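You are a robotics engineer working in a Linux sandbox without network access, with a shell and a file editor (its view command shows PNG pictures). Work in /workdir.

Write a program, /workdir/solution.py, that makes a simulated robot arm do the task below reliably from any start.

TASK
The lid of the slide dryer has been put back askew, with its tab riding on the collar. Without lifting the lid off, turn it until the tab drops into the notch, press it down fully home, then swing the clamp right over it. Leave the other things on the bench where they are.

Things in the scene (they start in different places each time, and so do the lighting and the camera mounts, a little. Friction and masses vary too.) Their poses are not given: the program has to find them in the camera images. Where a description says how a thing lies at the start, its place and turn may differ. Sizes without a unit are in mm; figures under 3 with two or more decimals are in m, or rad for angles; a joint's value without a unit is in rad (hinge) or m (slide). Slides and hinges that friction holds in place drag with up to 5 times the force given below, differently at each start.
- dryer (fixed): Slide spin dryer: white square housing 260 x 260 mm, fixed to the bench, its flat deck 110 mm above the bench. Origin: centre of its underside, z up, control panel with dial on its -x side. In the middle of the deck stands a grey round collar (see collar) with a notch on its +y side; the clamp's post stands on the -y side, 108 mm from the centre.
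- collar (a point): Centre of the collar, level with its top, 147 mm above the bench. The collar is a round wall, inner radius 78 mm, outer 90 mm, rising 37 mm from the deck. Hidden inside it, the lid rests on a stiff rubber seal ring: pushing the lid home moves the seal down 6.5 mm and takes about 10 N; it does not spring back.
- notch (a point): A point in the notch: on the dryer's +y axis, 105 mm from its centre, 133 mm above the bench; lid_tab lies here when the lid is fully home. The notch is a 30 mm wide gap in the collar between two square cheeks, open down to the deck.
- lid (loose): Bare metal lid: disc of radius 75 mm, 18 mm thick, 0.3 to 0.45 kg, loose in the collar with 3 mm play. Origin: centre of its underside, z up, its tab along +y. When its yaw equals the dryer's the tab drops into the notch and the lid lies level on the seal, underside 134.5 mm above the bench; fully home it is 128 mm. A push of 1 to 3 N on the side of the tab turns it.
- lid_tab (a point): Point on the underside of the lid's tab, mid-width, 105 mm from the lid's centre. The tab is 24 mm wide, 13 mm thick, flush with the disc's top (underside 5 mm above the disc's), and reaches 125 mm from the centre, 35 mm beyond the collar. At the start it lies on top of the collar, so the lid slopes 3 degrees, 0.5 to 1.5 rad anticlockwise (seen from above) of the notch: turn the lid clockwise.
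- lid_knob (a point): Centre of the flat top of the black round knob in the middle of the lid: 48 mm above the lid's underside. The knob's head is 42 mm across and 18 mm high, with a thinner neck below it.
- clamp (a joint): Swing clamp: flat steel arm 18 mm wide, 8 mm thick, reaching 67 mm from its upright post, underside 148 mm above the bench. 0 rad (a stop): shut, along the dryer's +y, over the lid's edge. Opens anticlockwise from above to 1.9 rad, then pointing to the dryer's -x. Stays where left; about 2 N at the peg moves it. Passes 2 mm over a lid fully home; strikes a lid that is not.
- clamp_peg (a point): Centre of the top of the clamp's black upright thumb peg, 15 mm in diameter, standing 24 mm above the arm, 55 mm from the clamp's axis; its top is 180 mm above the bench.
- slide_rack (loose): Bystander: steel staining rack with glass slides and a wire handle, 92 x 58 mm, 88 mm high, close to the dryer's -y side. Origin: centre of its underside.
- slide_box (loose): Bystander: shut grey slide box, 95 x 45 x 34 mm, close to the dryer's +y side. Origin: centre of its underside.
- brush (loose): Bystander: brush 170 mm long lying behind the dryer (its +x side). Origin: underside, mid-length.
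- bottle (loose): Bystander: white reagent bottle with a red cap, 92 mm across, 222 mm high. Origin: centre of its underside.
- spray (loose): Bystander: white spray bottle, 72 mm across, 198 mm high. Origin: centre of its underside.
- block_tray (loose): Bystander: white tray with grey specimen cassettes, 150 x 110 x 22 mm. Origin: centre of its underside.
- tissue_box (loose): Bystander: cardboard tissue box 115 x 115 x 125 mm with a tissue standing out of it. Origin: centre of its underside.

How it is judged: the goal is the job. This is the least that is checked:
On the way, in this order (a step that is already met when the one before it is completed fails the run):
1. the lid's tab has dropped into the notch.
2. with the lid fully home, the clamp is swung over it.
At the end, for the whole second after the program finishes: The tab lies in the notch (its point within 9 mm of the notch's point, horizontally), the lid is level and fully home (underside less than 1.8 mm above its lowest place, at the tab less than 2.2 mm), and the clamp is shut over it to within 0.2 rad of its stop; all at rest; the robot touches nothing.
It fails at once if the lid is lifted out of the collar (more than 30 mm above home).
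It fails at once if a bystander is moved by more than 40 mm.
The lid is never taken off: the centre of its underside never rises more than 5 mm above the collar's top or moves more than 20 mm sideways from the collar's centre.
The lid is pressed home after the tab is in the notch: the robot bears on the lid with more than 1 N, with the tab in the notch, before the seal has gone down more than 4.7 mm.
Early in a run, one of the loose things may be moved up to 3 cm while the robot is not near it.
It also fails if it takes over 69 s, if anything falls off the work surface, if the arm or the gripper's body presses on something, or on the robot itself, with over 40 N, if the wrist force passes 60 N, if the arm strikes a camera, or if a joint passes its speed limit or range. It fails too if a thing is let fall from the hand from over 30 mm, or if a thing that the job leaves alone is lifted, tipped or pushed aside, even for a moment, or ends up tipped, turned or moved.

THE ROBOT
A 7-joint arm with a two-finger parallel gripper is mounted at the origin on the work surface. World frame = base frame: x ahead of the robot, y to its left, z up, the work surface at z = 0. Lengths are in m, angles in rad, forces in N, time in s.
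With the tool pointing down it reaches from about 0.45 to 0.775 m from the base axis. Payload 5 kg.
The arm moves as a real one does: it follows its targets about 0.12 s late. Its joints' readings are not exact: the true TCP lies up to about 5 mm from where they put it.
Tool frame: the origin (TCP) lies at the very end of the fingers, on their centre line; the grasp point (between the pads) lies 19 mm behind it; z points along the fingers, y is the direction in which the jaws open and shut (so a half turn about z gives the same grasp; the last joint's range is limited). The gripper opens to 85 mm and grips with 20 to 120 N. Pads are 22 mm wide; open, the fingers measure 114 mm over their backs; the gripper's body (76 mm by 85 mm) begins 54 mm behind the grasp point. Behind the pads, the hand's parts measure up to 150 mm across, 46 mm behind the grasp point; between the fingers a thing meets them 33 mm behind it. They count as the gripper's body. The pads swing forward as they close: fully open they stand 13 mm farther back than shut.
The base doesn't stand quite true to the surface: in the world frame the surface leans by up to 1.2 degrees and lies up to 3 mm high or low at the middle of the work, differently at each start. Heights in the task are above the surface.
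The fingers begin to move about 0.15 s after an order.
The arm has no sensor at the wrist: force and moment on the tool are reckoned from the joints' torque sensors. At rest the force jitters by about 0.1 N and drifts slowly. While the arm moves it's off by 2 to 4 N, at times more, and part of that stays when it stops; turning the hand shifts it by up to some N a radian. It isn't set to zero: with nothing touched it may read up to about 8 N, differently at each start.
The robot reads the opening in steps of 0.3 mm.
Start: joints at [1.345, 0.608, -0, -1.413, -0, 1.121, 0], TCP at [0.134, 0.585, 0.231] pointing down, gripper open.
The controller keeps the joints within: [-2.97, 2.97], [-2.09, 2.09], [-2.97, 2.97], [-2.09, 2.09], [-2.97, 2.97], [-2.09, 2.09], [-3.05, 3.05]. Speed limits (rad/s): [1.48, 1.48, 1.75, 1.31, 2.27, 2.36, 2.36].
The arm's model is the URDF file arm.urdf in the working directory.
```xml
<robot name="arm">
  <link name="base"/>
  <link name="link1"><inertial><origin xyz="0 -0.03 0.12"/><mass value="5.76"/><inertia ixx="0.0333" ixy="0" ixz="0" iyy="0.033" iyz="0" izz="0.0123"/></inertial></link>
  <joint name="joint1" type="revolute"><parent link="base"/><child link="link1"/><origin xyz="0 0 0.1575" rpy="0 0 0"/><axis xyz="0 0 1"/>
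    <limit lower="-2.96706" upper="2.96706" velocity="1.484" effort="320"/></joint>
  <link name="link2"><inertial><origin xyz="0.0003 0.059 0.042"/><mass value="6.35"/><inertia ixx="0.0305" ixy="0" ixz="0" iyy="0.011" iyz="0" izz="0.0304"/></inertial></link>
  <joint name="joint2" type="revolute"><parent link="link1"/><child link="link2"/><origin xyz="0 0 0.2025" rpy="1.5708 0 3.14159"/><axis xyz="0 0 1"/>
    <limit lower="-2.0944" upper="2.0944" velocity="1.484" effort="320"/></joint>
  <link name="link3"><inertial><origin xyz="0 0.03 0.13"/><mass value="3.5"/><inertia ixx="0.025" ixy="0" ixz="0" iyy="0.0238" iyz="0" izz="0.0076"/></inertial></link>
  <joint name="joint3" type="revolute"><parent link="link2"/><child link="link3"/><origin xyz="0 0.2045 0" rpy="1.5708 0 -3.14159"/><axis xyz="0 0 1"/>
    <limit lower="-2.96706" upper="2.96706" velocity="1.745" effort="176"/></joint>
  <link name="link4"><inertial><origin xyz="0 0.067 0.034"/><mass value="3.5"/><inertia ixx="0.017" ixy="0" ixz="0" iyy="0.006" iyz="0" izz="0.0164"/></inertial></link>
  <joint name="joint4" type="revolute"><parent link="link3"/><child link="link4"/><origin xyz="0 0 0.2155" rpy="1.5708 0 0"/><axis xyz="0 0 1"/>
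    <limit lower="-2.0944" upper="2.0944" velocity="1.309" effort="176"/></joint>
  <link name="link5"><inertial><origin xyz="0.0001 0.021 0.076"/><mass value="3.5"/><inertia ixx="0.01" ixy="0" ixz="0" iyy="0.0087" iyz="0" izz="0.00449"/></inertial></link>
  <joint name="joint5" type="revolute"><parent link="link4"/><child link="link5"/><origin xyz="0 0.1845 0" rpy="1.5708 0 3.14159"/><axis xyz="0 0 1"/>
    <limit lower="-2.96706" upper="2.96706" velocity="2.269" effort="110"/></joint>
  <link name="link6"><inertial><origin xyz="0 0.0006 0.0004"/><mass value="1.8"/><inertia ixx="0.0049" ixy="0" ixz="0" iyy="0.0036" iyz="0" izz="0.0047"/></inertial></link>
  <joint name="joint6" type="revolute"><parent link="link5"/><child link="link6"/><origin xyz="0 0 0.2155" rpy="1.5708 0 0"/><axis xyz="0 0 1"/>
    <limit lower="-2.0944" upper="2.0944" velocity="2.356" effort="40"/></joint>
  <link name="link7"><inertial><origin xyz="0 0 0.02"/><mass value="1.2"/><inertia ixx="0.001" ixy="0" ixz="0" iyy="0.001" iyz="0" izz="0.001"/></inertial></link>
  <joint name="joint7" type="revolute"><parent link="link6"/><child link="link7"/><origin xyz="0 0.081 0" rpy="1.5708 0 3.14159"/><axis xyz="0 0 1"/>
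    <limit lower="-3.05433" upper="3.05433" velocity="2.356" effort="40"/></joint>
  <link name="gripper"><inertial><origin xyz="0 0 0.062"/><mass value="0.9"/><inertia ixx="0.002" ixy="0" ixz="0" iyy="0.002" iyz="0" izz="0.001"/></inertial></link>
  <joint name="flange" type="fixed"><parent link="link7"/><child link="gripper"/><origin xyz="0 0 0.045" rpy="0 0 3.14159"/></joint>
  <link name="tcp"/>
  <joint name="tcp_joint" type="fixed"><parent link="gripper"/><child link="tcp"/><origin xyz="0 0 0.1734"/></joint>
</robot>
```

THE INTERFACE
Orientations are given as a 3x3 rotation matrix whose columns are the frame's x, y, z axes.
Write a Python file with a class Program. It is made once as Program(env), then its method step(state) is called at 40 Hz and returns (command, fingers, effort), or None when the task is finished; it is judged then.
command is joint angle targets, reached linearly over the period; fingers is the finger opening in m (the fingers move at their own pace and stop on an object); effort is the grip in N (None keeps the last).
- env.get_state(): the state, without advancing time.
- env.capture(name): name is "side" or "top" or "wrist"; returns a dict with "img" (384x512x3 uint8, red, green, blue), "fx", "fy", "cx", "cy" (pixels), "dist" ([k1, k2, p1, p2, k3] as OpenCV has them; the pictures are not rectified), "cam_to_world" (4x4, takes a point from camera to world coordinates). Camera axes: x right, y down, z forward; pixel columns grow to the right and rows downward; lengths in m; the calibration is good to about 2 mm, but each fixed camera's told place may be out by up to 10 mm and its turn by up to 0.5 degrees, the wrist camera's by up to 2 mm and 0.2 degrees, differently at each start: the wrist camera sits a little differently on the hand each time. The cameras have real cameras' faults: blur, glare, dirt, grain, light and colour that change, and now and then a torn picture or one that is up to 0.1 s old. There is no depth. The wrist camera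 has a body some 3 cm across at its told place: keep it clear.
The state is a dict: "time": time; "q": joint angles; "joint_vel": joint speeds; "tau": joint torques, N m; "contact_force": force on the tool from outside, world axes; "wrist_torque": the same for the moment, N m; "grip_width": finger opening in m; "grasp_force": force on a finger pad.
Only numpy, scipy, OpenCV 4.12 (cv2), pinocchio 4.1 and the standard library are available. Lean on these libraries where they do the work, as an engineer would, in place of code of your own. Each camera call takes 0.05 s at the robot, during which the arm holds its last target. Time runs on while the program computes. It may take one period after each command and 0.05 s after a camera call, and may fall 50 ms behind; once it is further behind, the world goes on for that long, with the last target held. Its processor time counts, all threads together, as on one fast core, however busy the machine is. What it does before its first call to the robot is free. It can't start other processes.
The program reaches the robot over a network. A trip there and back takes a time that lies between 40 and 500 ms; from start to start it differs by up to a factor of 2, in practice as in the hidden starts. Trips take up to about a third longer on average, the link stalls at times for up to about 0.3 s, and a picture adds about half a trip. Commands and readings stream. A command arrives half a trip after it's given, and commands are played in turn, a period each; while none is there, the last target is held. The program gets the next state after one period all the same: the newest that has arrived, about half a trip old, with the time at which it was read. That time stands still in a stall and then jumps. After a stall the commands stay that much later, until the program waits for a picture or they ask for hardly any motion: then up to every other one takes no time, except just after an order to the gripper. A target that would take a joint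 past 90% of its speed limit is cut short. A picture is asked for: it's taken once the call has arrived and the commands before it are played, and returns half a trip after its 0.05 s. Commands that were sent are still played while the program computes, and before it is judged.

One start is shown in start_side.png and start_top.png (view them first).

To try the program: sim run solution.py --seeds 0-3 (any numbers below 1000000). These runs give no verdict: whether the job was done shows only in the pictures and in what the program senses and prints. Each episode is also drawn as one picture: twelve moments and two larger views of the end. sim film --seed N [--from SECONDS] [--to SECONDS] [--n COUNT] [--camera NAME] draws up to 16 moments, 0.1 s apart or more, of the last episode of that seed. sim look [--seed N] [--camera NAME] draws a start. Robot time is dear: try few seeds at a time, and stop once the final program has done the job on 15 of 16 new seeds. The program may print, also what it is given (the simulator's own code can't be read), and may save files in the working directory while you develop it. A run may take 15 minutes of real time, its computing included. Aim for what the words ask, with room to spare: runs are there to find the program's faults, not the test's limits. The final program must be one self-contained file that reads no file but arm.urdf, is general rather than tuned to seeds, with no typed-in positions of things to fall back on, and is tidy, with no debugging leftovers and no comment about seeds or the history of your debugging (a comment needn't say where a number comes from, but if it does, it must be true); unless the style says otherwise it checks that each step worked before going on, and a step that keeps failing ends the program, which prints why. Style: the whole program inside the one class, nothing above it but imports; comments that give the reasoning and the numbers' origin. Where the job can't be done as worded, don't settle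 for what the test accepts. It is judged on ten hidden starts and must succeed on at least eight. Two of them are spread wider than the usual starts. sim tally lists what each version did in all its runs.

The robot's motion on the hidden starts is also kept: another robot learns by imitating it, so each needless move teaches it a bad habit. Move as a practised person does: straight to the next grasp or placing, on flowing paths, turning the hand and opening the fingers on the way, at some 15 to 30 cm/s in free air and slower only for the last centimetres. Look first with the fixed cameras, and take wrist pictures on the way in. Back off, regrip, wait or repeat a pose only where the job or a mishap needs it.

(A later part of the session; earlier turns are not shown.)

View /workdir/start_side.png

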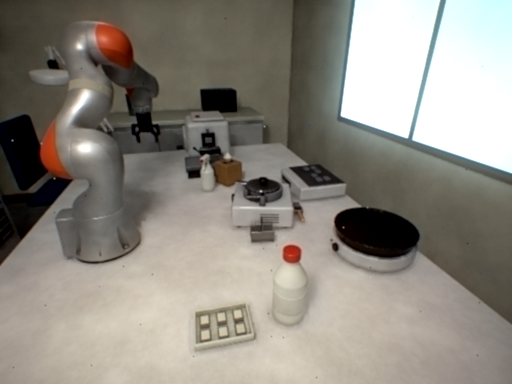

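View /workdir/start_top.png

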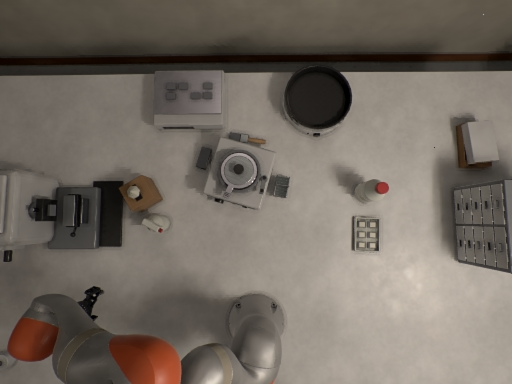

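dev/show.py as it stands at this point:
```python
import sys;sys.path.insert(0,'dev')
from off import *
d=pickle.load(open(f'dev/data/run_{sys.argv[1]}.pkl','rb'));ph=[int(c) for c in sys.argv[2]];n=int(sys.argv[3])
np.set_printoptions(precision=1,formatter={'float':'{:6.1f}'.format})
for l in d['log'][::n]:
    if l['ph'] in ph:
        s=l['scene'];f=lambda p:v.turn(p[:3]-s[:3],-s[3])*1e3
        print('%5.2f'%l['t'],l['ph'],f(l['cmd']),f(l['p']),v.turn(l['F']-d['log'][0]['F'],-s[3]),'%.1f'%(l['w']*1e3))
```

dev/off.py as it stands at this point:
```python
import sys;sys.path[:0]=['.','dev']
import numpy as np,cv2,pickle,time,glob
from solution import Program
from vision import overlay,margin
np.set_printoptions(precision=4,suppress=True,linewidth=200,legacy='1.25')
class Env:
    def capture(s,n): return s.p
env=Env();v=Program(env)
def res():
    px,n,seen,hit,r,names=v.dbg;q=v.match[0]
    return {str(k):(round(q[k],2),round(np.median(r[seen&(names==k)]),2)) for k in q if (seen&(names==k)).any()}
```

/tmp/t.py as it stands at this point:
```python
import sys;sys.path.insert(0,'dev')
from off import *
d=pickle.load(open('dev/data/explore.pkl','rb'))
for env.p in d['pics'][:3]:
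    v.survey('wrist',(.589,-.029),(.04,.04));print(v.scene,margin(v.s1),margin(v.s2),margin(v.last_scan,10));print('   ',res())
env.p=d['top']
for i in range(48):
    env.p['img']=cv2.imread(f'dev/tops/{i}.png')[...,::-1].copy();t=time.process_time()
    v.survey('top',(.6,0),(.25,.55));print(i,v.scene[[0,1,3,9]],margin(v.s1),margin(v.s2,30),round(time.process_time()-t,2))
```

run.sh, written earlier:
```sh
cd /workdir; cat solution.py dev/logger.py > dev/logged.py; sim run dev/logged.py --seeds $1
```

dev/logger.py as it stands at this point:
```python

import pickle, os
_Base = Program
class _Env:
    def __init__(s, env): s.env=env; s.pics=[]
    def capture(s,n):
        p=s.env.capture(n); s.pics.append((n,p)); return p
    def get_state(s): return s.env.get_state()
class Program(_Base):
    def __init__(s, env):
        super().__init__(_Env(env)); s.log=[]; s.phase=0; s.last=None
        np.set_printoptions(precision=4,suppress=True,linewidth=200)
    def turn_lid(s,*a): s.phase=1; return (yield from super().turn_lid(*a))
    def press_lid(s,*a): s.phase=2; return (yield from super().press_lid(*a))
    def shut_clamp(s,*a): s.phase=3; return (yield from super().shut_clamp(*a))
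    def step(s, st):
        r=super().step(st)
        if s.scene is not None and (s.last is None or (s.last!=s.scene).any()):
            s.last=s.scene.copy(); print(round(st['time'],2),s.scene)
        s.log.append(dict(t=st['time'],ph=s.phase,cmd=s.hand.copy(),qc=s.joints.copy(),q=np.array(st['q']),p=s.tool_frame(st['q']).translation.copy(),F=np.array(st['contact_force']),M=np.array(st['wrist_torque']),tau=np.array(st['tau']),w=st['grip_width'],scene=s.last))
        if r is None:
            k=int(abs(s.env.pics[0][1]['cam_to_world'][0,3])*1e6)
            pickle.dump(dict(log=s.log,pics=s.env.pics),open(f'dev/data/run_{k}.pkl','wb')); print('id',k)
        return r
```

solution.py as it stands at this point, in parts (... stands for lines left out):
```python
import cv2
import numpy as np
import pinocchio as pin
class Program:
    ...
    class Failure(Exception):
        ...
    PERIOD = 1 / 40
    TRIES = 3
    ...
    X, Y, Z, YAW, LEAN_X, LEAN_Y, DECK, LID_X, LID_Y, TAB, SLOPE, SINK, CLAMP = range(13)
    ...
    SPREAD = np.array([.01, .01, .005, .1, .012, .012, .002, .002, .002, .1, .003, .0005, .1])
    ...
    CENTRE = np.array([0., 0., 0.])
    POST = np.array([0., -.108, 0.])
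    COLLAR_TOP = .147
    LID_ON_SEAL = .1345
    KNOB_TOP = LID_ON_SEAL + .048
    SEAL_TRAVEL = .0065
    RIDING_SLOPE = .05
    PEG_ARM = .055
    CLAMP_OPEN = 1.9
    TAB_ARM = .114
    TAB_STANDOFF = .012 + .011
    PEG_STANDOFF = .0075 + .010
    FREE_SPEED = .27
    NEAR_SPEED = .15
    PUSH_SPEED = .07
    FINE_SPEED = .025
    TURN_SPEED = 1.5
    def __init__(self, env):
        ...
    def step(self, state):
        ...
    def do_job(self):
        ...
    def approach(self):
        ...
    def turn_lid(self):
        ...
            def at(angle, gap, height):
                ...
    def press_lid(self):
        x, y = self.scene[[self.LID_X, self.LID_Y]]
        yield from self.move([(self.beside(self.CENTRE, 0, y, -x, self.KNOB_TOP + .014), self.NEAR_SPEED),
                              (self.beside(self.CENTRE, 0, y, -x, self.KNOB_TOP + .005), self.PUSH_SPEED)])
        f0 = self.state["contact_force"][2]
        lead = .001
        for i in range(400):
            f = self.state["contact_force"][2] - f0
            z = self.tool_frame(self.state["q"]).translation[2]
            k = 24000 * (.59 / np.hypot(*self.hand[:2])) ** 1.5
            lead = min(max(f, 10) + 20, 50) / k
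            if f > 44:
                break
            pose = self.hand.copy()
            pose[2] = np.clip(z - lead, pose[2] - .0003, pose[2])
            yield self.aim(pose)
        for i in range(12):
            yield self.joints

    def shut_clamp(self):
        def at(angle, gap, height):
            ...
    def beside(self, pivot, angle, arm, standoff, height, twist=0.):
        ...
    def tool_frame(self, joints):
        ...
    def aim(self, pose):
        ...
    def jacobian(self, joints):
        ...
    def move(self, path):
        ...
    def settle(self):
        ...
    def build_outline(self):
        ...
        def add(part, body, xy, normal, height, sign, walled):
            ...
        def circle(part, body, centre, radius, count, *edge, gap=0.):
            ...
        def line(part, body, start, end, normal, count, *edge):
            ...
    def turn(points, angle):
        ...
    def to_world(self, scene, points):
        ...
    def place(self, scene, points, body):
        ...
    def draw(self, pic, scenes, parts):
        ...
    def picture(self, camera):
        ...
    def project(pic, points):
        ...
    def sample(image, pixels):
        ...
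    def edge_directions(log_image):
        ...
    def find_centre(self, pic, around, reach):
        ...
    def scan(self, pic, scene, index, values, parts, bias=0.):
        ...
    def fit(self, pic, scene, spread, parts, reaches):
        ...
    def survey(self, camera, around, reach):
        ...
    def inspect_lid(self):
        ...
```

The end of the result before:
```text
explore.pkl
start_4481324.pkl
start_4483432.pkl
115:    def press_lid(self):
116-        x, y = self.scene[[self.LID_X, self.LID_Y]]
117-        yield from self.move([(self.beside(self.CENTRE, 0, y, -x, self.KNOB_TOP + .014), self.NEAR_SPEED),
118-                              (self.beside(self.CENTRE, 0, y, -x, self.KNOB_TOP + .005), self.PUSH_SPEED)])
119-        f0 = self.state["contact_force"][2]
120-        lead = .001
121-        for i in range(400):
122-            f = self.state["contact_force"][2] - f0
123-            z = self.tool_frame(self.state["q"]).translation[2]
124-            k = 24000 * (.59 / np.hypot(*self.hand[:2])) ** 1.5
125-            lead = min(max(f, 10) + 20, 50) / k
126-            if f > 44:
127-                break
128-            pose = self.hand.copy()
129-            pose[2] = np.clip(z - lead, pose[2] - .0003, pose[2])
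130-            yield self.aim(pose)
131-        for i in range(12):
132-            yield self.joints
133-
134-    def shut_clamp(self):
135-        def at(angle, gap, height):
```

```bash
cd /workdir; python3 - <<'E'
s=open('solution.py').read()
s=s.replace("lead = min(max(f, 10) + 20, 50) / k\n            if f > 44:","lead = .0012\n            if f > 44 or i > 220:")
open('solution.py','w').write(s)
s=open('dev/logger.py').read()
s=s.replace("if r is None:","if r is None or len(s.log)%20==0:").replace("; print('id',k)","\n            if len(s.log)==20: print('id',k)")
open('dev/logger.py','w').write(s)
E
sh dev/run.sh 3; id=$(ls -t dev/data | head -1 | tr -dc 0-9); python3 dev/show.py $id 123 3
```

```text
seed 3: ran (22.32 s, 0.07 s of it while the program computed)
  peaks (forces smoothed over 0.04 s; joint_speed as a share of its limit): {'wrist_N': 39.98, 'joint_speed': 0.56}
  printed:
    0.0 [ 0.588  -0.0269 -0.0029  0.0822  0.0029  0.004  -0.0004 -0.0009  0.0002  0.6598  0.05    0.      0.    ]
    id 424490
    3.39 [ 0.5904 -0.0202 -0.0031  0.0877  0.0205  0.0183 -0.0009 -0.0003  0.0001  0.6592  0.0483  0.0002  0.    ]
    7.49 [ 0.5892 -0.0208 -0.0028  0.0908  0.0208  0.0178 -0.0017  0.0028  0.001   0.016  -0.0047  0.0002  0.    ]
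    Done: the lid is home and the clamp is shut.
seed 3 drawn, picture: /workdir/pics/film_5_3.png
1 run
 3.64 1 [-108.0   38.9  319.1] [-108.1   38.8  320.0] [  -0.2   -1.4   -2.2] 0.0
 3.74 1 [-107.7   40.2  313.2] [-108.1   38.7  320.0] [  -0.4   -1.1   -2.3] 0.0
 3.82 1 [-106.8   43.1  299.4] [-108.1   38.7  320.0] [  -0.5   -1.2   -1.9] 0.0
 3.89 1 [-105.6   47.2  280.5] [-108.0   38.9  319.3] [  -0.3   -1.0   -0.5] 0.0
 3.97 1 [-104.4   51.4  260.7] [-107.7   39.6  315.6] [   0.3    0.9   -0.2] 0.0
 4.04 1 [-103.2   55.6  240.9] [-106.9   41.6  306.5] [  -1.4   -4.2    0.1] 0.0
 4.11 1 [-102.0   59.8  221.2] [-106.0   44.4  293.1] [   0.4   -2.8   -0.1] 0.0
 4.19 1 [-100.8   63.7  202.4] [-104.8   48.8  272.8] [  -1.0   -1.9   -0.4] 0.0
 4.26 1 [ -99.9   66.2  186.4] [-103.7   52.5  255.6] [   0.4   -0.2   -1.7] 0.0
 4.34 1 [ -99.1   67.4  173.7] [-102.4   57.1  233.8] [  -1.3   -2.0   -1.1] 0.0
 4.41 1 [ -98.2   68.1  162.7] [-101.4   60.7  216.6] [  -0.2   -1.0   -2.8] 0.0
 4.48 1 [ -96.6   69.4  154.4] [-100.4   64.1  199.0] [   0.6   -1.0   -1.3] 0.0
 4.57 1 [ -93.7   71.7  150.4] [ -99.5   66.4  182.5] [  -0.4   -0.6   -3.3] 0.0
 4.63 1 [ -89.8   74.8  149.5] [ -98.8   67.4  171.5] [   0.0    0.7   -2.5] 0.0
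 4.70 1 [ -86.0   78.4  149.4] [ -97.8   68.3  162.3] [  -1.7   -1.6   -2.2] 0.0
 4.79 1 [ -82.3   82.1  149.5] [ -95.4   70.4  153.9] [  -0.1   -1.8   -1.6] 0.0
 4.87 1 [ -78.5   85.7  149.7] [ -92.2   73.0  150.9] [  -0.1   -1.2   -2.4] 0.0
 4.94 1 [ -74.5   89.1  149.8] [ -88.4   76.2  149.9] [  -1.7   -2.6   -3.1] 0.0
 5.02 1 [ -70.4   92.4  150.0] [ -84.7   79.7  149.6] [   0.2   -2.7   -2.0] 0.0
 5.08 1 [ -66.2   95.5  150.1] [ -81.8   82.5  149.6] [   0.7   -3.0   -0.4] 0.0
 5.16 1 [ -61.8   98.4  150.3] [ -77.6   86.5  149.7] [  -2.8   -1.4   -2.7] 0.0
 5.23 1 [ -57.3  101.1  150.4] [ -73.6   89.9  149.9] [  -1.7   -0.5   -1.4] 0.0
 5.31 1 [ -52.7  103.5  150.5] [ -69.4   93.1  150.0] [  -1.3   -1.9    0.4] 0.0
 5.39 1 [ -48.0  105.8  150.7] [ -64.7   96.4  150.2] [  -1.8   -2.7   -0.5] 0.0
 5.46 1 [ -43.2  107.9  150.8] [ -60.8   99.0  150.3] [  -1.2   -2.0    0.5] 0.0
 5.53 1 [ -38.9  109.5  150.8] [ -56.8  101.3  150.4] [  -0.5   -1.0   -2.1] 0.0
 5.62 1 [ -35.8  110.5  150.5] [ -51.1  104.3  150.6] [  -1.4   -2.8   -2.9] 0.0
 5.69 1 [ -33.8  111.1  149.9] [ -46.4  106.5  150.7] [  -1.1   -2.1   -1.3] 0.0
 5.76 1 [ -32.1  111.6  149.2] [ -42.3  108.2  150.8] [  -1.2   -1.9   -1.0] 0.0
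 5.83 1 [ -30.4  112.0  148.5] [ -38.5  109.6  150.6] [  -1.7   -2.5   -0.7] 0.0
 5.92 1 [ -28.7  112.5  147.8] [ -35.4  110.6  150.2] [  -3.5   -1.6   -2.7] 0.0
 5.97 1 [ -27.0  112.9  147.1] [ -33.8  111.1  149.7] [  -1.3   -1.8   -0.8] 0.0
 6.07 1 [ -25.4  113.4  146.4] [ -31.6  111.7  148.9] [  -1.7   -1.0    0.4] 0.0
 6.14 1 [ -24.0  113.8  145.8] [ -29.9  112.2  148.2] [  -2.2   -0.5   -0.2] 0.0
 6.22 1 [ -23.2  114.0  145.5] [ -28.2  112.7  147.5] [  -2.5   -2.0   -2.3] 0.0
 6.29 1 [ -22.9  114.0  145.4] [ -26.6  113.1  146.8] [  -0.3   -3.7    1.6] 0.0
 6.36 1 [ -22.9  114.0  145.4] [ -25.2  113.5  146.3] [  -2.5   -1.6   -0.6] 0.0
 6.44 1 [ -23.3  114.0  145.8] [ -23.9  113.8  145.7] [  -3.0   -1.4    1.6] 0.0
 6.52 1 [ -24.6  114.0  148.0] [ -23.4  114.0  145.5] [  -2.8   -1.3    1.3] -0.0
 6.59 1 [ -26.3  113.9  154.0] [ -23.2  114.0  145.4] [  -2.4   -0.8    1.9] -0.0
 6.67 1 [ -27.3  113.7  163.6] [ -23.5  114.0  145.8] [  -0.1   -1.1    0.2] 0.0
 6.74 1 [ -27.5  112.8  174.5] [ -24.4  114.0  147.6] [  -1.2   -1.8   -2.2] 0.0
 6.82 1 [ -26.9  107.3  184.7] [ -25.7  113.9  151.7] [  -1.1   -2.1   -3.5] 0.0
 6.88 1 [ -25.3   94.4  193.3] [ -26.7  113.8  157.6] [   0.1   -1.0   -3.7] 0.0
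 6.96 1 [ -23.0   76.7  201.0] [ -27.2  113.4  166.9] [  -1.6   -0.8   -4.3] 0.0
 7.04 1 [ -20.5   58.2  208.4] [ -27.0  110.1  178.1] [  -1.0   -1.7   -2.7] 0.0
 7.09 1 [ -18.3   41.8  214.9] [ -26.4  105.0  184.5] [  -0.4   -0.0   -2.4] 0.0
 7.19 1 [ -17.0   32.0  218.9] [ -24.0   87.0  195.8] [   0.6   -0.3   -2.9] 0.0
 7.26 1 [ -16.6   29.0  220.1] [ -22.0   71.7  202.7] [  -1.5   -2.2   -2.2] 0.0
 7.32 1 [ -16.6   28.8  220.2] [ -20.2   58.1  208.3] [  -0.7   -2.2   -1.7] 0.0
 7.42 1 [ -16.6   28.8  220.2] [ -17.8   39.4  215.9] [  -0.6   -4.1   -1.8] 0.0
 7.49 2 [ -15.3   29.3  219.8] [ -15.6   32.8  218.4] [  -0.2   -5.3   -2.6] 0.0
 7.77 2 [ -14.8   28.5  219.2] [ -15.3   29.4  219.8] [   0.9   -1.8   -1.8] 0.0
 7.84 2 [ -12.8   25.1  216.4] [ -15.3   29.3  219.8] [   0.9   -1.7   -1.8] 0.0
 7.92 2 [  -9.0   18.6  211.2] [ -15.3   29.3  219.8] [   0.8   -2.0   -1.7] 0.0
 7.98 2 [  -4.5   10.8  205.0] [ -14.9   28.8  219.4] [  -0.2   -0.3   -1.6] 0.0
 8.07 2 [  -0.7    4.4  198.8] [ -13.2   26.0  217.2] [  -1.8   -1.1   -1.0] 0.0
 8.12 2 [   1.3    1.1  193.3] [ -10.9   22.2  214.1] [  -2.5   -1.0   -1.7] 0.0
 8.21 2 [   1.8    0.4  189.4] [  -6.6   14.7  208.1] [  -1.0   -1.8   -2.7] 0.0
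 8.28 2 [   1.9    0.4  187.8] [  -2.7    8.0  202.1] [   0.0   -1.7   -2.6] 0.0
 8.37 2 [   1.9    0.4  187.6] [   0.1    3.0  195.8] [  -0.1   -2.4   -2.0] 0.0
 8.43 2 [   1.9    0.4  187.6] [   1.2    1.2  191.8] [  -0.6   -2.1   -2.8] 0.0
 8.52 2 [   1.9    0.4  187.6] [   1.6    0.6  188.9] [  -0.7   -0.9   -4.6] 0.0
 8.59 2 [   1.9    0.4  186.7] [   1.8    0.4  187.9] [   0.2   -0.6   -4.2] 0.0
 8.66 2 [   1.9    0.4  186.5] [   1.8    0.4  187.7] [   0.2   -0.4   -3.7] 0.0
 8.74 2 [   1.9    0.4  186.3] [   1.9    0.4  187.5] [  -0.4    0.5   -3.0] 0.0
 8.79 2 [   1.9    0.4  186.0] [   1.9    0.4  187.2] [  -0.2    0.0   -3.0] 0.0
 8.89 2 [   1.9    0.4  185.4] [   1.9    0.4  186.6] [  -0.2   -0.1   -3.2] 0.0
 8.97 2 [   1.9    0.4  185.2] [   1.9    0.4  186.4] [   0.1   -0.1   -3.2] 0.0
 9.02 2 [   1.9    0.4  185.0] [   1.9    0.4  186.2] [   0.2   -0.2   -2.7] 0.0
 9.12 2 [   1.9    0.4  184.4] [   1.9    0.4  185.6] [  -0.0   -0.3   -2.7] 0.0
 9.19 2 [   1.9    0.4  184.1] [   1.9    0.4  185.3] [  -0.9   -0.6   -2.6] 0.0
 9.27 2 [   1.9    0.4  183.9] [   1.9    0.4  185.1] [  -2.2   -1.0    0.8] 0.0
 9.34 2 [   1.9    0.4  183.5] [   1.9    0.4  184.7] [  -2.6   -0.4    0.4] 0.0
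 9.40 2 [   1.9    0.4  183.3] [   1.9    0.4  184.5] [  -2.2   -0.9    0.1] 0.0
 9.49 2 [   1.9    0.4  182.9] [   1.9    0.4  184.1] [  -2.0   -0.9    0.7] 0.0
 9.57 2 [   1.9    0.4  182.6] [   1.9    0.4  183.8] [  -1.1   -1.1    1.1] 0.0
 9.63 2 [   1.9    0.4  182.3] [   1.9    0.4  183.5] [  -1.3   -0.8    0.9] 0.0
 9.72 2 [   1.9    0.4  181.9] [   1.9    0.4  183.1] [  -1.1   -1.1    1.6] 0.0
 9.78 2 [   1.9    0.4  181.7] [   1.9    0.4  182.9] [  -0.9   -1.0    1.1] 0.0
 9.87 2 [   1.9    0.4  181.3] [   1.9    0.4  182.5] [  -1.2   -1.0    0.9] 0.0
 9.92 2 [   1.9    0.4  181.1] [   2.0    0.4  182.3] [  -1.2   -1.2    1.4] 0.0
10.02 2 [   1.9    0.4  180.7] [   2.0    0.4  181.9] [  -0.5   -0.5    2.5] 0.0
10.09 2 [   1.9    0.4  180.4] [   2.0    0.4  181.6] [  -0.6   -0.5    1.5] 0.0
10.17 2 [   1.9    0.4  180.2] [   2.0    0.4  181.4] [  -0.2   -1.0    2.0] 0.0
10.24 2 [   1.9    0.4  179.8] [   2.0    0.4  181.0] [  -0.3   -1.9    1.5] 0.0
10.32 2 [   1.9    0.4  179.5] [   2.0    0.4  180.7] [  -0.7   -1.7    0.9] 0.0
10.39 2 [   1.9    0.4  179.2] [   2.0    0.4  180.4] [  -0.9   -1.7    0.3] 0.0
10.45 2 [   1.9    0.4  179.0] [   2.0    0.4  180.2] [  -1.9   -1.1    0.8] 0.0
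10.54 2 [   1.9    0.4  178.6] [   2.0    0.4  179.8] [  -1.3   -0.8    1.5] 0.0
10.62 2 [   1.9    0.4  178.3] [   2.0    0.4  179.5] [  -1.5   -0.9    0.9] 0.0
10.69 2 [   1.9    0.4  178.0] [   2.0    0.4  179.2] [  -2.5   -1.1    7.4] 0.0
10.76 2 [   1.9    0.4  178.0] [   2.1    0.4  179.2] [  -4.1   -0.9   12.2] 0.0
10.83 2 [   1.9    0.4  177.9] [   2.1    0.4  179.1] [  -6.1   -0.5   18.7] 0.0
10.91 2 [   1.9    0.4  177.8] [   2.1    0.4  179.0] [  -7.7   -0.3   25.2] 0.0
10.97 2 [   1.9    0.4  177.8] [   2.1    0.4  179.0] [  -8.7   -0.0   27.6] 0.0
11.06 2 [   1.9    0.4  177.7] [   2.1    0.4  178.9] [  -9.8   -0.0   30.6] 0.0
11.08 2 [   1.9    0.4  177.7] [   2.1    0.4  178.9] [  -9.5    0.0   31.0] 0.0
11.20 2 [   1.9    0.4  177.7] [   2.1    0.4  178.9] [ -10.4    0.1   33.3] 0.0
11.29 2 [   1.9    0.4  177.7] [   2.1    0.4  178.9] [ -10.8    0.1   34.0] 0.0
11.37 2 [   1.9    0.4  177.7] [   2.1    0.4  178.9] [ -10.9    0.2   34.6] 0.0
11.44 2 [   1.9    0.4  177.7] [   2.1    0.4  178.9] [ -11.1    0.0   34.8] 0.0
11.52 2 [   1.9    0.4  177.7] [   2.1    0.4  178.9] [ -11.1    0.1   34.9] 0.0
11.59 2 [   1.9    0.4  177.7] [   2.1    0.4  178.9] [ -11.4    0.0   35.2] 0.0
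11.67 2 [   1.9    0.4  177.7] [   2.1    0.4  178.9] [ -11.3    0.2   35.4] 0.0
11.73 2 [   1.9    0.4  177.7] [   2.1    0.4  178.9] [ -11.4    0.2   35.4] 0.0
11.82 2 [   1.9    0.4  177.7] [   2.1    0.4  178.9] [ -11.5    0.1   35.4] 0.0
11.88 2 [   1.9    0.4  177.7] [   2.1    0.4  178.9] [ -11.5    0.1   35.6] 0.0
11.97 2 [   1.9    0.4  177.7] [   2.1    0.4  178.9] [ -11.5    0.1   35.7] 0.0
12.03 2 [   1.9    0.4  177.7] [   2.1    0.4  178.9] [ -11.5    0.2   35.6] 0.0
12.12 2 [   1.9    0.4  177.7] [   2.1    0.4  178.9] [ -11.5    0.3   35.7] 0.0
12.19 2 [   1.9    0.4  177.7] [   2.1    0.4  178.9] [ -11.4    0.2   35.7] 0.0
12.27 2 [   1.9    0.4  177.7] [   2.1    0.4  178.9] [ -11.7    0.2   35.7] 0.0
12.34 2 [   1.9    0.4  177.7] [   2.1    0.4  178.9] [ -11.6    0.1   35.6] 0.0
12.40 2 [   1.9    0.4  177.7] [   2.1    0.4  178.9] [ -11.5    0.1   35.8] 0.0
12.49 2 [   1.9    0.4  177.7] [   2.1    0.4  178.9] [ -11.4    0.2   35.7] 0.0
12.57 2 [   1.9    0.4  177.7] [   2.1    0.4  178.9] [ -11.6    0.2   35.8] 0.0
12.64 2 [   1.9    0.4  177.7] [   2.1    0.4  178.9] [ -11.4    0.1   35.6] 0.0
12.70 2 [   1.9    0.4  177.7] [   2.1    0.4  178.9] [ -11.8    0.1   35.7] 0.0
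12.79 2 [   1.9    0.4  177.7] [   2.1    0.4  178.9] [ -11.6    0.2   35.9] 0.0
12.86 2 [   1.9    0.4  177.7] [   2.1    0.4  178.9] [ -11.6    0.2   35.7] 0.0
12.92 2 [   1.9    0.4  177.7] [   2.1    0.4  178.9] [ -11.5    0.3   35.7] 0.0
12.99 2 [   1.9    0.4  177.7] [   2.1    0.4  178.9] [ -11.7    0.3   35.6] 0.0
13.09 2 [   1.9    0.4  177.7] [   2.1    0.4  178.9] [ -11.7    0.2   35.7] 0.0
13.17 2 [   1.9    0.4  177.7] [   2.1    0.4  178.9] [ -11.8    0.2   35.8] 0.0
13.23 2 [   1.9    0.4  177.7] [   2.1    0.4  178.9] [ -11.7    0.2   35.6] 0.0
13.32 2 [   1.9    0.4  177.7] [   2.1    0.4  178.9] [ -11.7    0.3   35.8] 0.0
13.39 2 [   1.9    0.4  177.7] [   2.1    0.4  178.9] [ -11.8    0.3   35.4] 0.0
13.46 2 [   1.9    0.4  177.7] [   2.1    0.4  178.9] [ -11.7    0.3   35.7] 0.0
13.53 2 [   1.9    0.4  177.7] [   2.1    0.4  178.9] [ -11.7    0.3   35.6] 0.0
13.62 2 [   1.9    0.4  177.7] [   2.1    0.4  178.9] [ -11.8    0.3   35.7] 0.0
13.67 2 [   1.9    0.4  177.7] [   2.1    0.4  178.9] [ -11.7    0.5   35.7] 0.0
13.75 2 [   1.9    0.4  177.7] [   2.1    0.4  178.9] [ -11.8    0.3   35.8] 0.0
13.84 2 [   1.9    0.4  177.7] [   2.1    0.4  178.9] [ -11.8    0.4   35.7] 0.0
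13.91 2 [   1.9    0.4  177.7] [   2.1    0.4  178.9] [ -11.8    0.4   35.7] 0.0
13.99 2 [   1.9    0.4  177.7] [   2.1    0.4  178.9] [ -11.8    0.2   35.9] 0.0
14.07 2 [   1.9    0.4  177.7] [   2.1    0.4  178.9] [ -11.8    0.5   35.8] 0.0
14.14 2 [   1.9    0.4  177.7] [   2.1    0.4  178.9] [ -11.8    0.4   35.8] 0.0
14.20 2 [   1.9    0.4  177.7] [   2.1    0.4  178.9] [ -11.9    0.6   35.6] 0.0
14.28 3 [   1.9    0.4  178.1] [   2.1    0.4  178.9] [ -11.8    0.4   35.8] 0.0
14.37 3 [   1.9    0.4  181.5] [   2.1    0.4  178.9] [ -11.7    0.5   35.8] 0.0
14.44 3 [   1.6   -0.6  188.8] [   2.1    0.4  178.9] [ -11.6    0.5   34.7] 0.0
14.52 3 [  -0.2   -6.8  195.9] [   2.1    0.4  179.1] [  -6.4    0.4   13.3] 0.0
14.59 3 [  -4.2  -20.7  198.8] [   1.8    0.4  180.9] [  -2.8   -0.5   -4.0] 0.0
14.67 3 [  -9.5  -39.4  198.9] [   1.5   -0.5  186.3] [   0.9    2.1   -3.7] 0.0
14.74 3 [ -15.1  -58.9  198.5] [   0.3   -5.2  192.8] [  -1.0    1.5   -1.2] 0.0
14.81 3 [ -20.7  -78.3  198.1] [  -2.2  -14.7  196.6] [   2.0   -0.7   -1.6] 0.0
14.89 3 [ -26.2  -97.8  197.7] [  -7.2  -32.5  198.3] [  -0.8   -0.3   -2.9] 0.0
14.93 3 [ -31.8 -117.3  197.4] [ -10.2  -42.7  198.5] [  -0.3   -0.7   -2.2] 0.0
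14.93 3 [ -37.2 -135.9  196.5] [ -10.2  -42.7  198.5] [  -0.3   -0.7   -2.2] 0.0
14.93 3 [ -41.1 -149.3  193.0] [ -10.2  -42.7  198.5] [  -0.3   -0.7   -2.2] 0.0
15.18 3 [ -42.8 -154.7  185.0] [ -23.7  -89.2  197.9] [   0.9   -2.7   -2.0] 0.0
15.25 3 [ -43.0 -154.7  174.8] [ -24.2  -90.9  197.9] [   0.5    0.3   -0.3] 0.0
15.34 3 [ -43.5 -152.7  166.7] [ -26.8 -100.1  197.7] [   2.3    1.4   -1.3] 0.0
15.42 3 [ -44.7 -149.0  163.2] [ -31.4 -116.5  197.3] [  -0.3   -2.3   -2.7] 0.0
15.49 3 [ -46.5 -144.4  162.7] [ -36.3 -133.6  196.1] [  -0.9   -2.7   -1.8] 0.0
15.57 3 [ -48.8 -139.7  162.7] [ -40.0 -146.4  192.2] [  -0.4   -5.2   -1.3] 0.0
15.64 3 [ -51.3 -135.1  162.7] [ -42.0 -152.6  184.8] [   0.4   -3.0   -0.3] 0.0
15.69 3 [ -53.5 -130.4  162.8] [ -42.6 -153.8  178.7] [   1.0   -3.0   -3.2] 0.0
15.79 3 [ -55.3 -125.5  162.8] [ -43.7 -152.2  168.4] [   0.3   -3.5   -1.6] 0.0
15.86 3 [ -56.7 -120.4  162.8] [ -44.7 -149.3  164.8] [  -0.7   -1.8   -4.1] 0.0
15.93 3 [ -57.5 -115.3  162.9] [ -46.4 -145.1  163.2] [   0.5   -2.6   -0.5] 0.0
16.02 3 [ -57.9 -110.0  163.0] [ -48.8 -140.1  162.8] [  -2.4   -1.7   -4.5] 0.0
16.09 3 [ -57.8 -104.8  163.1] [ -51.1 -135.5  162.8] [  -0.8   -2.4   -2.2] 0.0
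16.17 3 [ -57.3  -99.6  163.2] [ -53.2 -131.0  162.8] [   0.8   -7.6   -2.5] -0.0
16.23 3 [ -56.3  -94.5  163.3] [ -54.6 -127.4  162.8] [  -0.6   -8.8   -2.7] -0.0
16.31 3 [ -54.8  -89.5  163.4] [ -56.3 -121.9  162.9] [   0.8  -10.3   -4.5] -0.0
16.39 3 [ -52.8  -84.6  163.5] [ -57.3 -116.2  162.9] [  -0.7   -8.4   -2.6] -0.0
16.47 3 [ -50.5  -79.9  163.6] [ -57.8 -111.0  163.0] [  -1.8   -9.2   -5.7] -0.0
16.53 3 [ -47.7  -75.5  163.8] [ -57.8 -106.3  163.0] [  -2.5   -8.2   -6.8] -0.0
16.60 3 [ -44.5  -71.4  163.9] [ -57.4 -101.7  163.1] [  -3.0   -8.7   -5.8] -0.0
16.69 3 [ -41.0  -67.5  164.0] [ -56.3  -95.4  163.2] [  -2.5  -10.3   -5.7] -0.0
16.76 3 [ -37.1  -64.0  164.2] [ -55.1  -91.0  163.3] [  -5.2   -8.2   -5.6] -0.0
16.83 3 [ -33.0  -60.9  164.3] [ -53.3  -86.1  163.4] [  -2.7   -7.7   -5.9] -0.0
16.92 3 [ -29.1  -58.4  164.4] [ -50.8  -80.9  163.5] [  -4.6   -7.3   -5.8] -0.0
16.98 3 [ -26.7  -57.0  164.5] [ -48.4  -76.9  163.6] [  -4.1  -10.3   -8.1] -0.0
17.07 3 [ -26.0  -56.6  164.5] [ -45.0  -72.3  163.7] [  -3.9   -9.6   -6.3] -0.0
17.14 3 [ -25.9  -56.5  164.5] [ -41.6  -68.4  163.8] [  -3.9   -7.9   -6.5] -0.0
17.22 3 [ -25.9  -56.5  164.5] [ -37.8  -64.9  164.0] [  -4.3   -7.6   -4.4] -0.0
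17.29 3 [ -25.9  -56.5  164.5] [ -33.8  -61.8  164.1] [  -5.6   -8.7   -4.7] -0.0
17.37 3 [ -25.9  -56.5  164.5] [ -30.2  -59.3  164.2] [  -6.5   -8.0   -5.0] -0.0
17.43 3 [ -25.9  -56.5  164.5] [ -28.1  -58.0  164.3] [  -5.6   -7.9   -5.6] -0.0
17.52 3 [ -24.9  -56.5  164.5] [ -26.9  -57.2  164.3] [  -4.9   -8.7   -6.0] -0.0
17.58 3 [ -24.6  -56.5  164.5] [ -26.6  -57.1  164.3] [  -5.0   -8.4   -4.9] -0.0
17.66 3 [ -24.5  -56.5  164.5] [ -26.5  -57.0  164.4] [  -5.4   -9.0   -4.9] -0.0
17.74 3 [ -23.9  -56.5  164.5] [ -25.9  -57.0  164.4] [  -5.6   -6.8   -3.9] -0.0
17.82 3 [ -23.4  -56.5  164.5] [ -25.4  -56.9  164.4] [  -5.2   -6.3   -3.8] -0.0
17.89 3 [ -23.1  -56.5  164.5] [ -25.1  -56.8  164.4] [  -5.4   -5.4   -3.6] -0.0
17.97 3 [ -22.7  -56.5  164.5] [ -24.7  -56.8  164.4] [  -6.0   -5.1   -2.7] -0.0
18.04 3 [ -22.2  -56.5  164.5] [ -24.2  -56.8  164.4] [  -6.9   -5.6   -3.0] -0.0
18.12 3 [ -21.8  -56.5  164.5] [ -23.8  -56.7  164.4] [  -6.6   -5.1   -2.1] -0.0
18.18 3 [ -21.5  -56.5  164.5] [ -23.5  -56.7  164.4] [  -5.8   -5.5   -2.1] -0.0
18.27 3 [ -21.0  -56.5  164.5] [ -23.0  -56.6  164.4] [  -5.6   -5.2   -1.2] -0.0
18.34 3 [ -20.6  -56.5  164.5] [ -22.6  -56.6  164.4] [  -4.8   -4.8   -1.2] -0.0
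18.41 3 [ -20.2  -56.5  164.5] [ -22.2  -56.6  164.4] [  -5.3   -5.4   -1.5] -0.0
18.49 3 [ -19.8  -56.5  164.5] [ -21.8  -56.5  164.4] [  -5.8   -4.8   -1.8] -0.0
18.57 3 [ -19.4  -56.5  164.5] [ -21.4  -56.5  164.4] [  -7.7   -4.2   -1.3] -0.0
18.64 3 [ -19.2  -56.5  164.5] [ -21.2  -56.5  164.3] [ -10.0   -3.2   -0.4] -0.0
18.71 3 [ -19.1  -56.5  164.5] [ -21.1  -56.5  164.3] [ -13.7   -2.2    0.8] -0.0
18.79 3 [ -18.9  -56.5  164.5] [ -20.9  -56.5  164.2] [ -16.9   -1.7    2.2] -0.0
18.85 3 [ -18.8  -56.5  164.5] [ -20.8  -56.5  164.2] [ -18.3   -1.4    3.1] -0.0
18.93 3 [ -18.8  -56.5  164.5] [ -20.8  -56.5  164.2] [ -20.2   -1.6    3.9] -0.0
19.00 3 [ -18.7  -56.5  164.5] [ -20.7  -56.4  164.2] [ -21.7   -1.6    4.3] -0.0
19.09 3 [ -18.6  -56.5  164.5] [ -20.6  -56.4  164.2] [ -22.8   -1.4    5.1] -0.0
19.17 3 [ -18.6  -56.5  164.5] [ -20.6  -56.4  164.2] [ -23.7   -1.6    5.4] -0.0
19.23 3 [ -18.6  -56.5  164.5] [ -20.6  -56.4  164.2] [ -24.7   -1.4    5.8] -0.0
19.31 3 [ -18.5  -56.5  164.5] [ -20.5  -56.4  164.1] [ -24.9   -1.5    6.2] -0.0
19.39 3 [ -18.5  -56.5  164.5] [ -20.5  -56.4  164.1] [ -25.4   -1.7    6.6] -0.0
19.46 3 [ -18.5  -56.5  164.5] [ -20.5  -56.4  164.1] [ -25.6   -1.6    6.7] -0.0
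19.54 3 [ -18.5  -56.5  164.5] [ -20.5  -56.4  164.1] [ -25.8   -1.6    6.8] -0.0
19.61 3 [ -18.5  -56.5  164.5] [ -20.5  -56.4  164.1] [ -26.1   -1.7    6.8] -0.0
19.69 3 [ -18.7  -56.4  164.7] [ -20.5  -56.4  164.1] [ -25.8   -1.7    6.9] -0.0
19.77 3 [ -19.8  -55.8  165.6] [ -20.5  -56.4  164.1] [ -25.9   -1.6    7.0] -0.0
19.82 3 [ -21.9  -54.6  168.9] [ -20.5  -56.4  164.1] [ -26.0   -1.5    6.9] -0.0
19.89 3 [ -23.7  -53.8  176.1] [ -20.6  -56.4  164.2] [ -23.6   -1.6    6.2] -0.0
19.99 3 [ -24.4  -53.7  186.2] [ -21.1  -56.1  164.8] [ -14.1   -3.9   -7.6] -0.0
20.07 3 [ -24.7  -53.8  197.4] [ -21.9  -55.2  167.2] [  -3.1   -3.6   -6.6] -0.0
20.13 3 [ -24.9  -54.0  208.7] [ -22.8  -54.3  172.2] [  -1.8   -3.2   -3.8] -0.0
20.22 3 [ -25.2  -54.2  219.9] [ -23.9  -53.8  181.5] [  -2.8   -1.3   -4.3] 0.0
20.29 3 [ -25.4  -54.3  231.1] [ -24.4  -53.9  191.8] [  -2.1   -1.2   -3.4] 0.0
20.37 3 [ -25.6  -54.5  240.9] [ -24.7  -53.9  202.8] [  -0.1    0.3   -3.3] 0.0
20.44 3 [ -25.8  -54.6  246.8] [ -24.9  -54.1  214.0] [   0.1   -2.0   -4.5] 0.0
20.52 3 [ -25.8  -54.6  248.5] [ -25.2  -54.3  225.1] [  -2.2   -1.3   -2.4] 0.0
20.59 3 [ -25.8  -54.6  248.6] [ -25.4  -54.5  235.4] [  -0.5   -2.7   -1.7] 0.0
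20.67 3 [ -25.8  -54.6  248.6] [ -25.5  -54.6  242.9] [  -2.3   -2.6   -0.4] 0.0
20.74 3 [ -25.8  -54.6  248.6] [ -25.6  -54.6  246.8] [  -2.6   -2.4   -0.2] 0.0
```

```bash
cd /workdir; cat > /tmp/t.py <<'E'
import sys;sys.path.insert(0,'dev')
from off import *
d=pickle.load(open('dev/data/run_424490.pkl','rb'));L=d['log']
def avg(a,b,k): return np.mean([l[k] for l in L if a<l['t']<b],0)
W0=np.r_[avg(8.6,9.1,'F'),avg(8.6,9.1,'M')]
for a,b in((12,14),(19.45,19.62)):
    W=np.r_[avg(a,b,'F'),avg(a,b,'M')]-W0;dq=avg(a,b,'q')-avg(a,b,'qc');t=v.jacobian(avg(a,b,'q')).T@W
    print(W,'\n',dq*1e3,'\n',t,'\n',t/dq)
I=[]
env.p=d['pics'][0][1];v.survey('top',(.6,0),(.25,.55))
env.p=d['pics'][1][1];v.survey('wrist',v.scene[:2],(.04,.04));I.append(overlay(v,env.p));print(res(),v.match[1])
env.p=d['pics'][2][1];v.inspect_lid();I.append(overlay(v,env.p));print(res())
I.append(cv2.resize(d['pics'][3][1]['img'][...,::-1],None,fx=1.6,fy=1.6))
cv2.imwrite('/tmp/a.png',np.vstack([np.hstack(I[:2]),np.hstack([I[2],I[2]*0])]))
E
python3 /tmp/t.py
```

View /tmp/a.png

```text
[-11.5708  -0.6419  38.9309   0.0724   2.2855  -0.0536] 
 [ 0.0113 -1.4781  0.0215  0.976   0.0172  1.8495 -0.0016] 
 [ -0.6671 -18.6241  -0.6484   4.8187  -0.2358   5.7353   0.0537] 
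 [-58898.1019  12599.6731 -30118.392    4937.0314 -13701.1384   3101.042  -34573.3919]
[-25.4918  -3.8198  10.013   -0.3554   5.0115   0.1027] 
 [-0.1894 -0.1199 -0.3187 -1.4762 -0.216   4.045  -0.0634] 
 [ -4.0995   4.031   -4.7585 -14.8345  -2.6737  12.339   -0.099 ] 
 [ 21641.4903 -33606.4815  14931.8232  10049.2443  12379.2789   3050.4748   1560.569 ]
{'collar': (0.75, -0.01), 'deck': (0.98, 0.02), 'cheek': (1.0, -0.4), 'post': (0.92, 0.74), 'rim': (1.0, -0.21), 'ring': (0.88, 0.13), 'knob': (0.89, -0.96), 'tab': (0.69, -0.01)} 0.5492876
{'collar': (0.9, 0.03), 'deck': (0.86, -0.15), 'cheek': (0.93, 0.66), 'post': (0.75, 0.66), 'rim': (1.0, -0.24), 'ring': (0.88, -0.01), 'knob': (0.7, -0.94), 'tab': (0.97, -0.07)}
```

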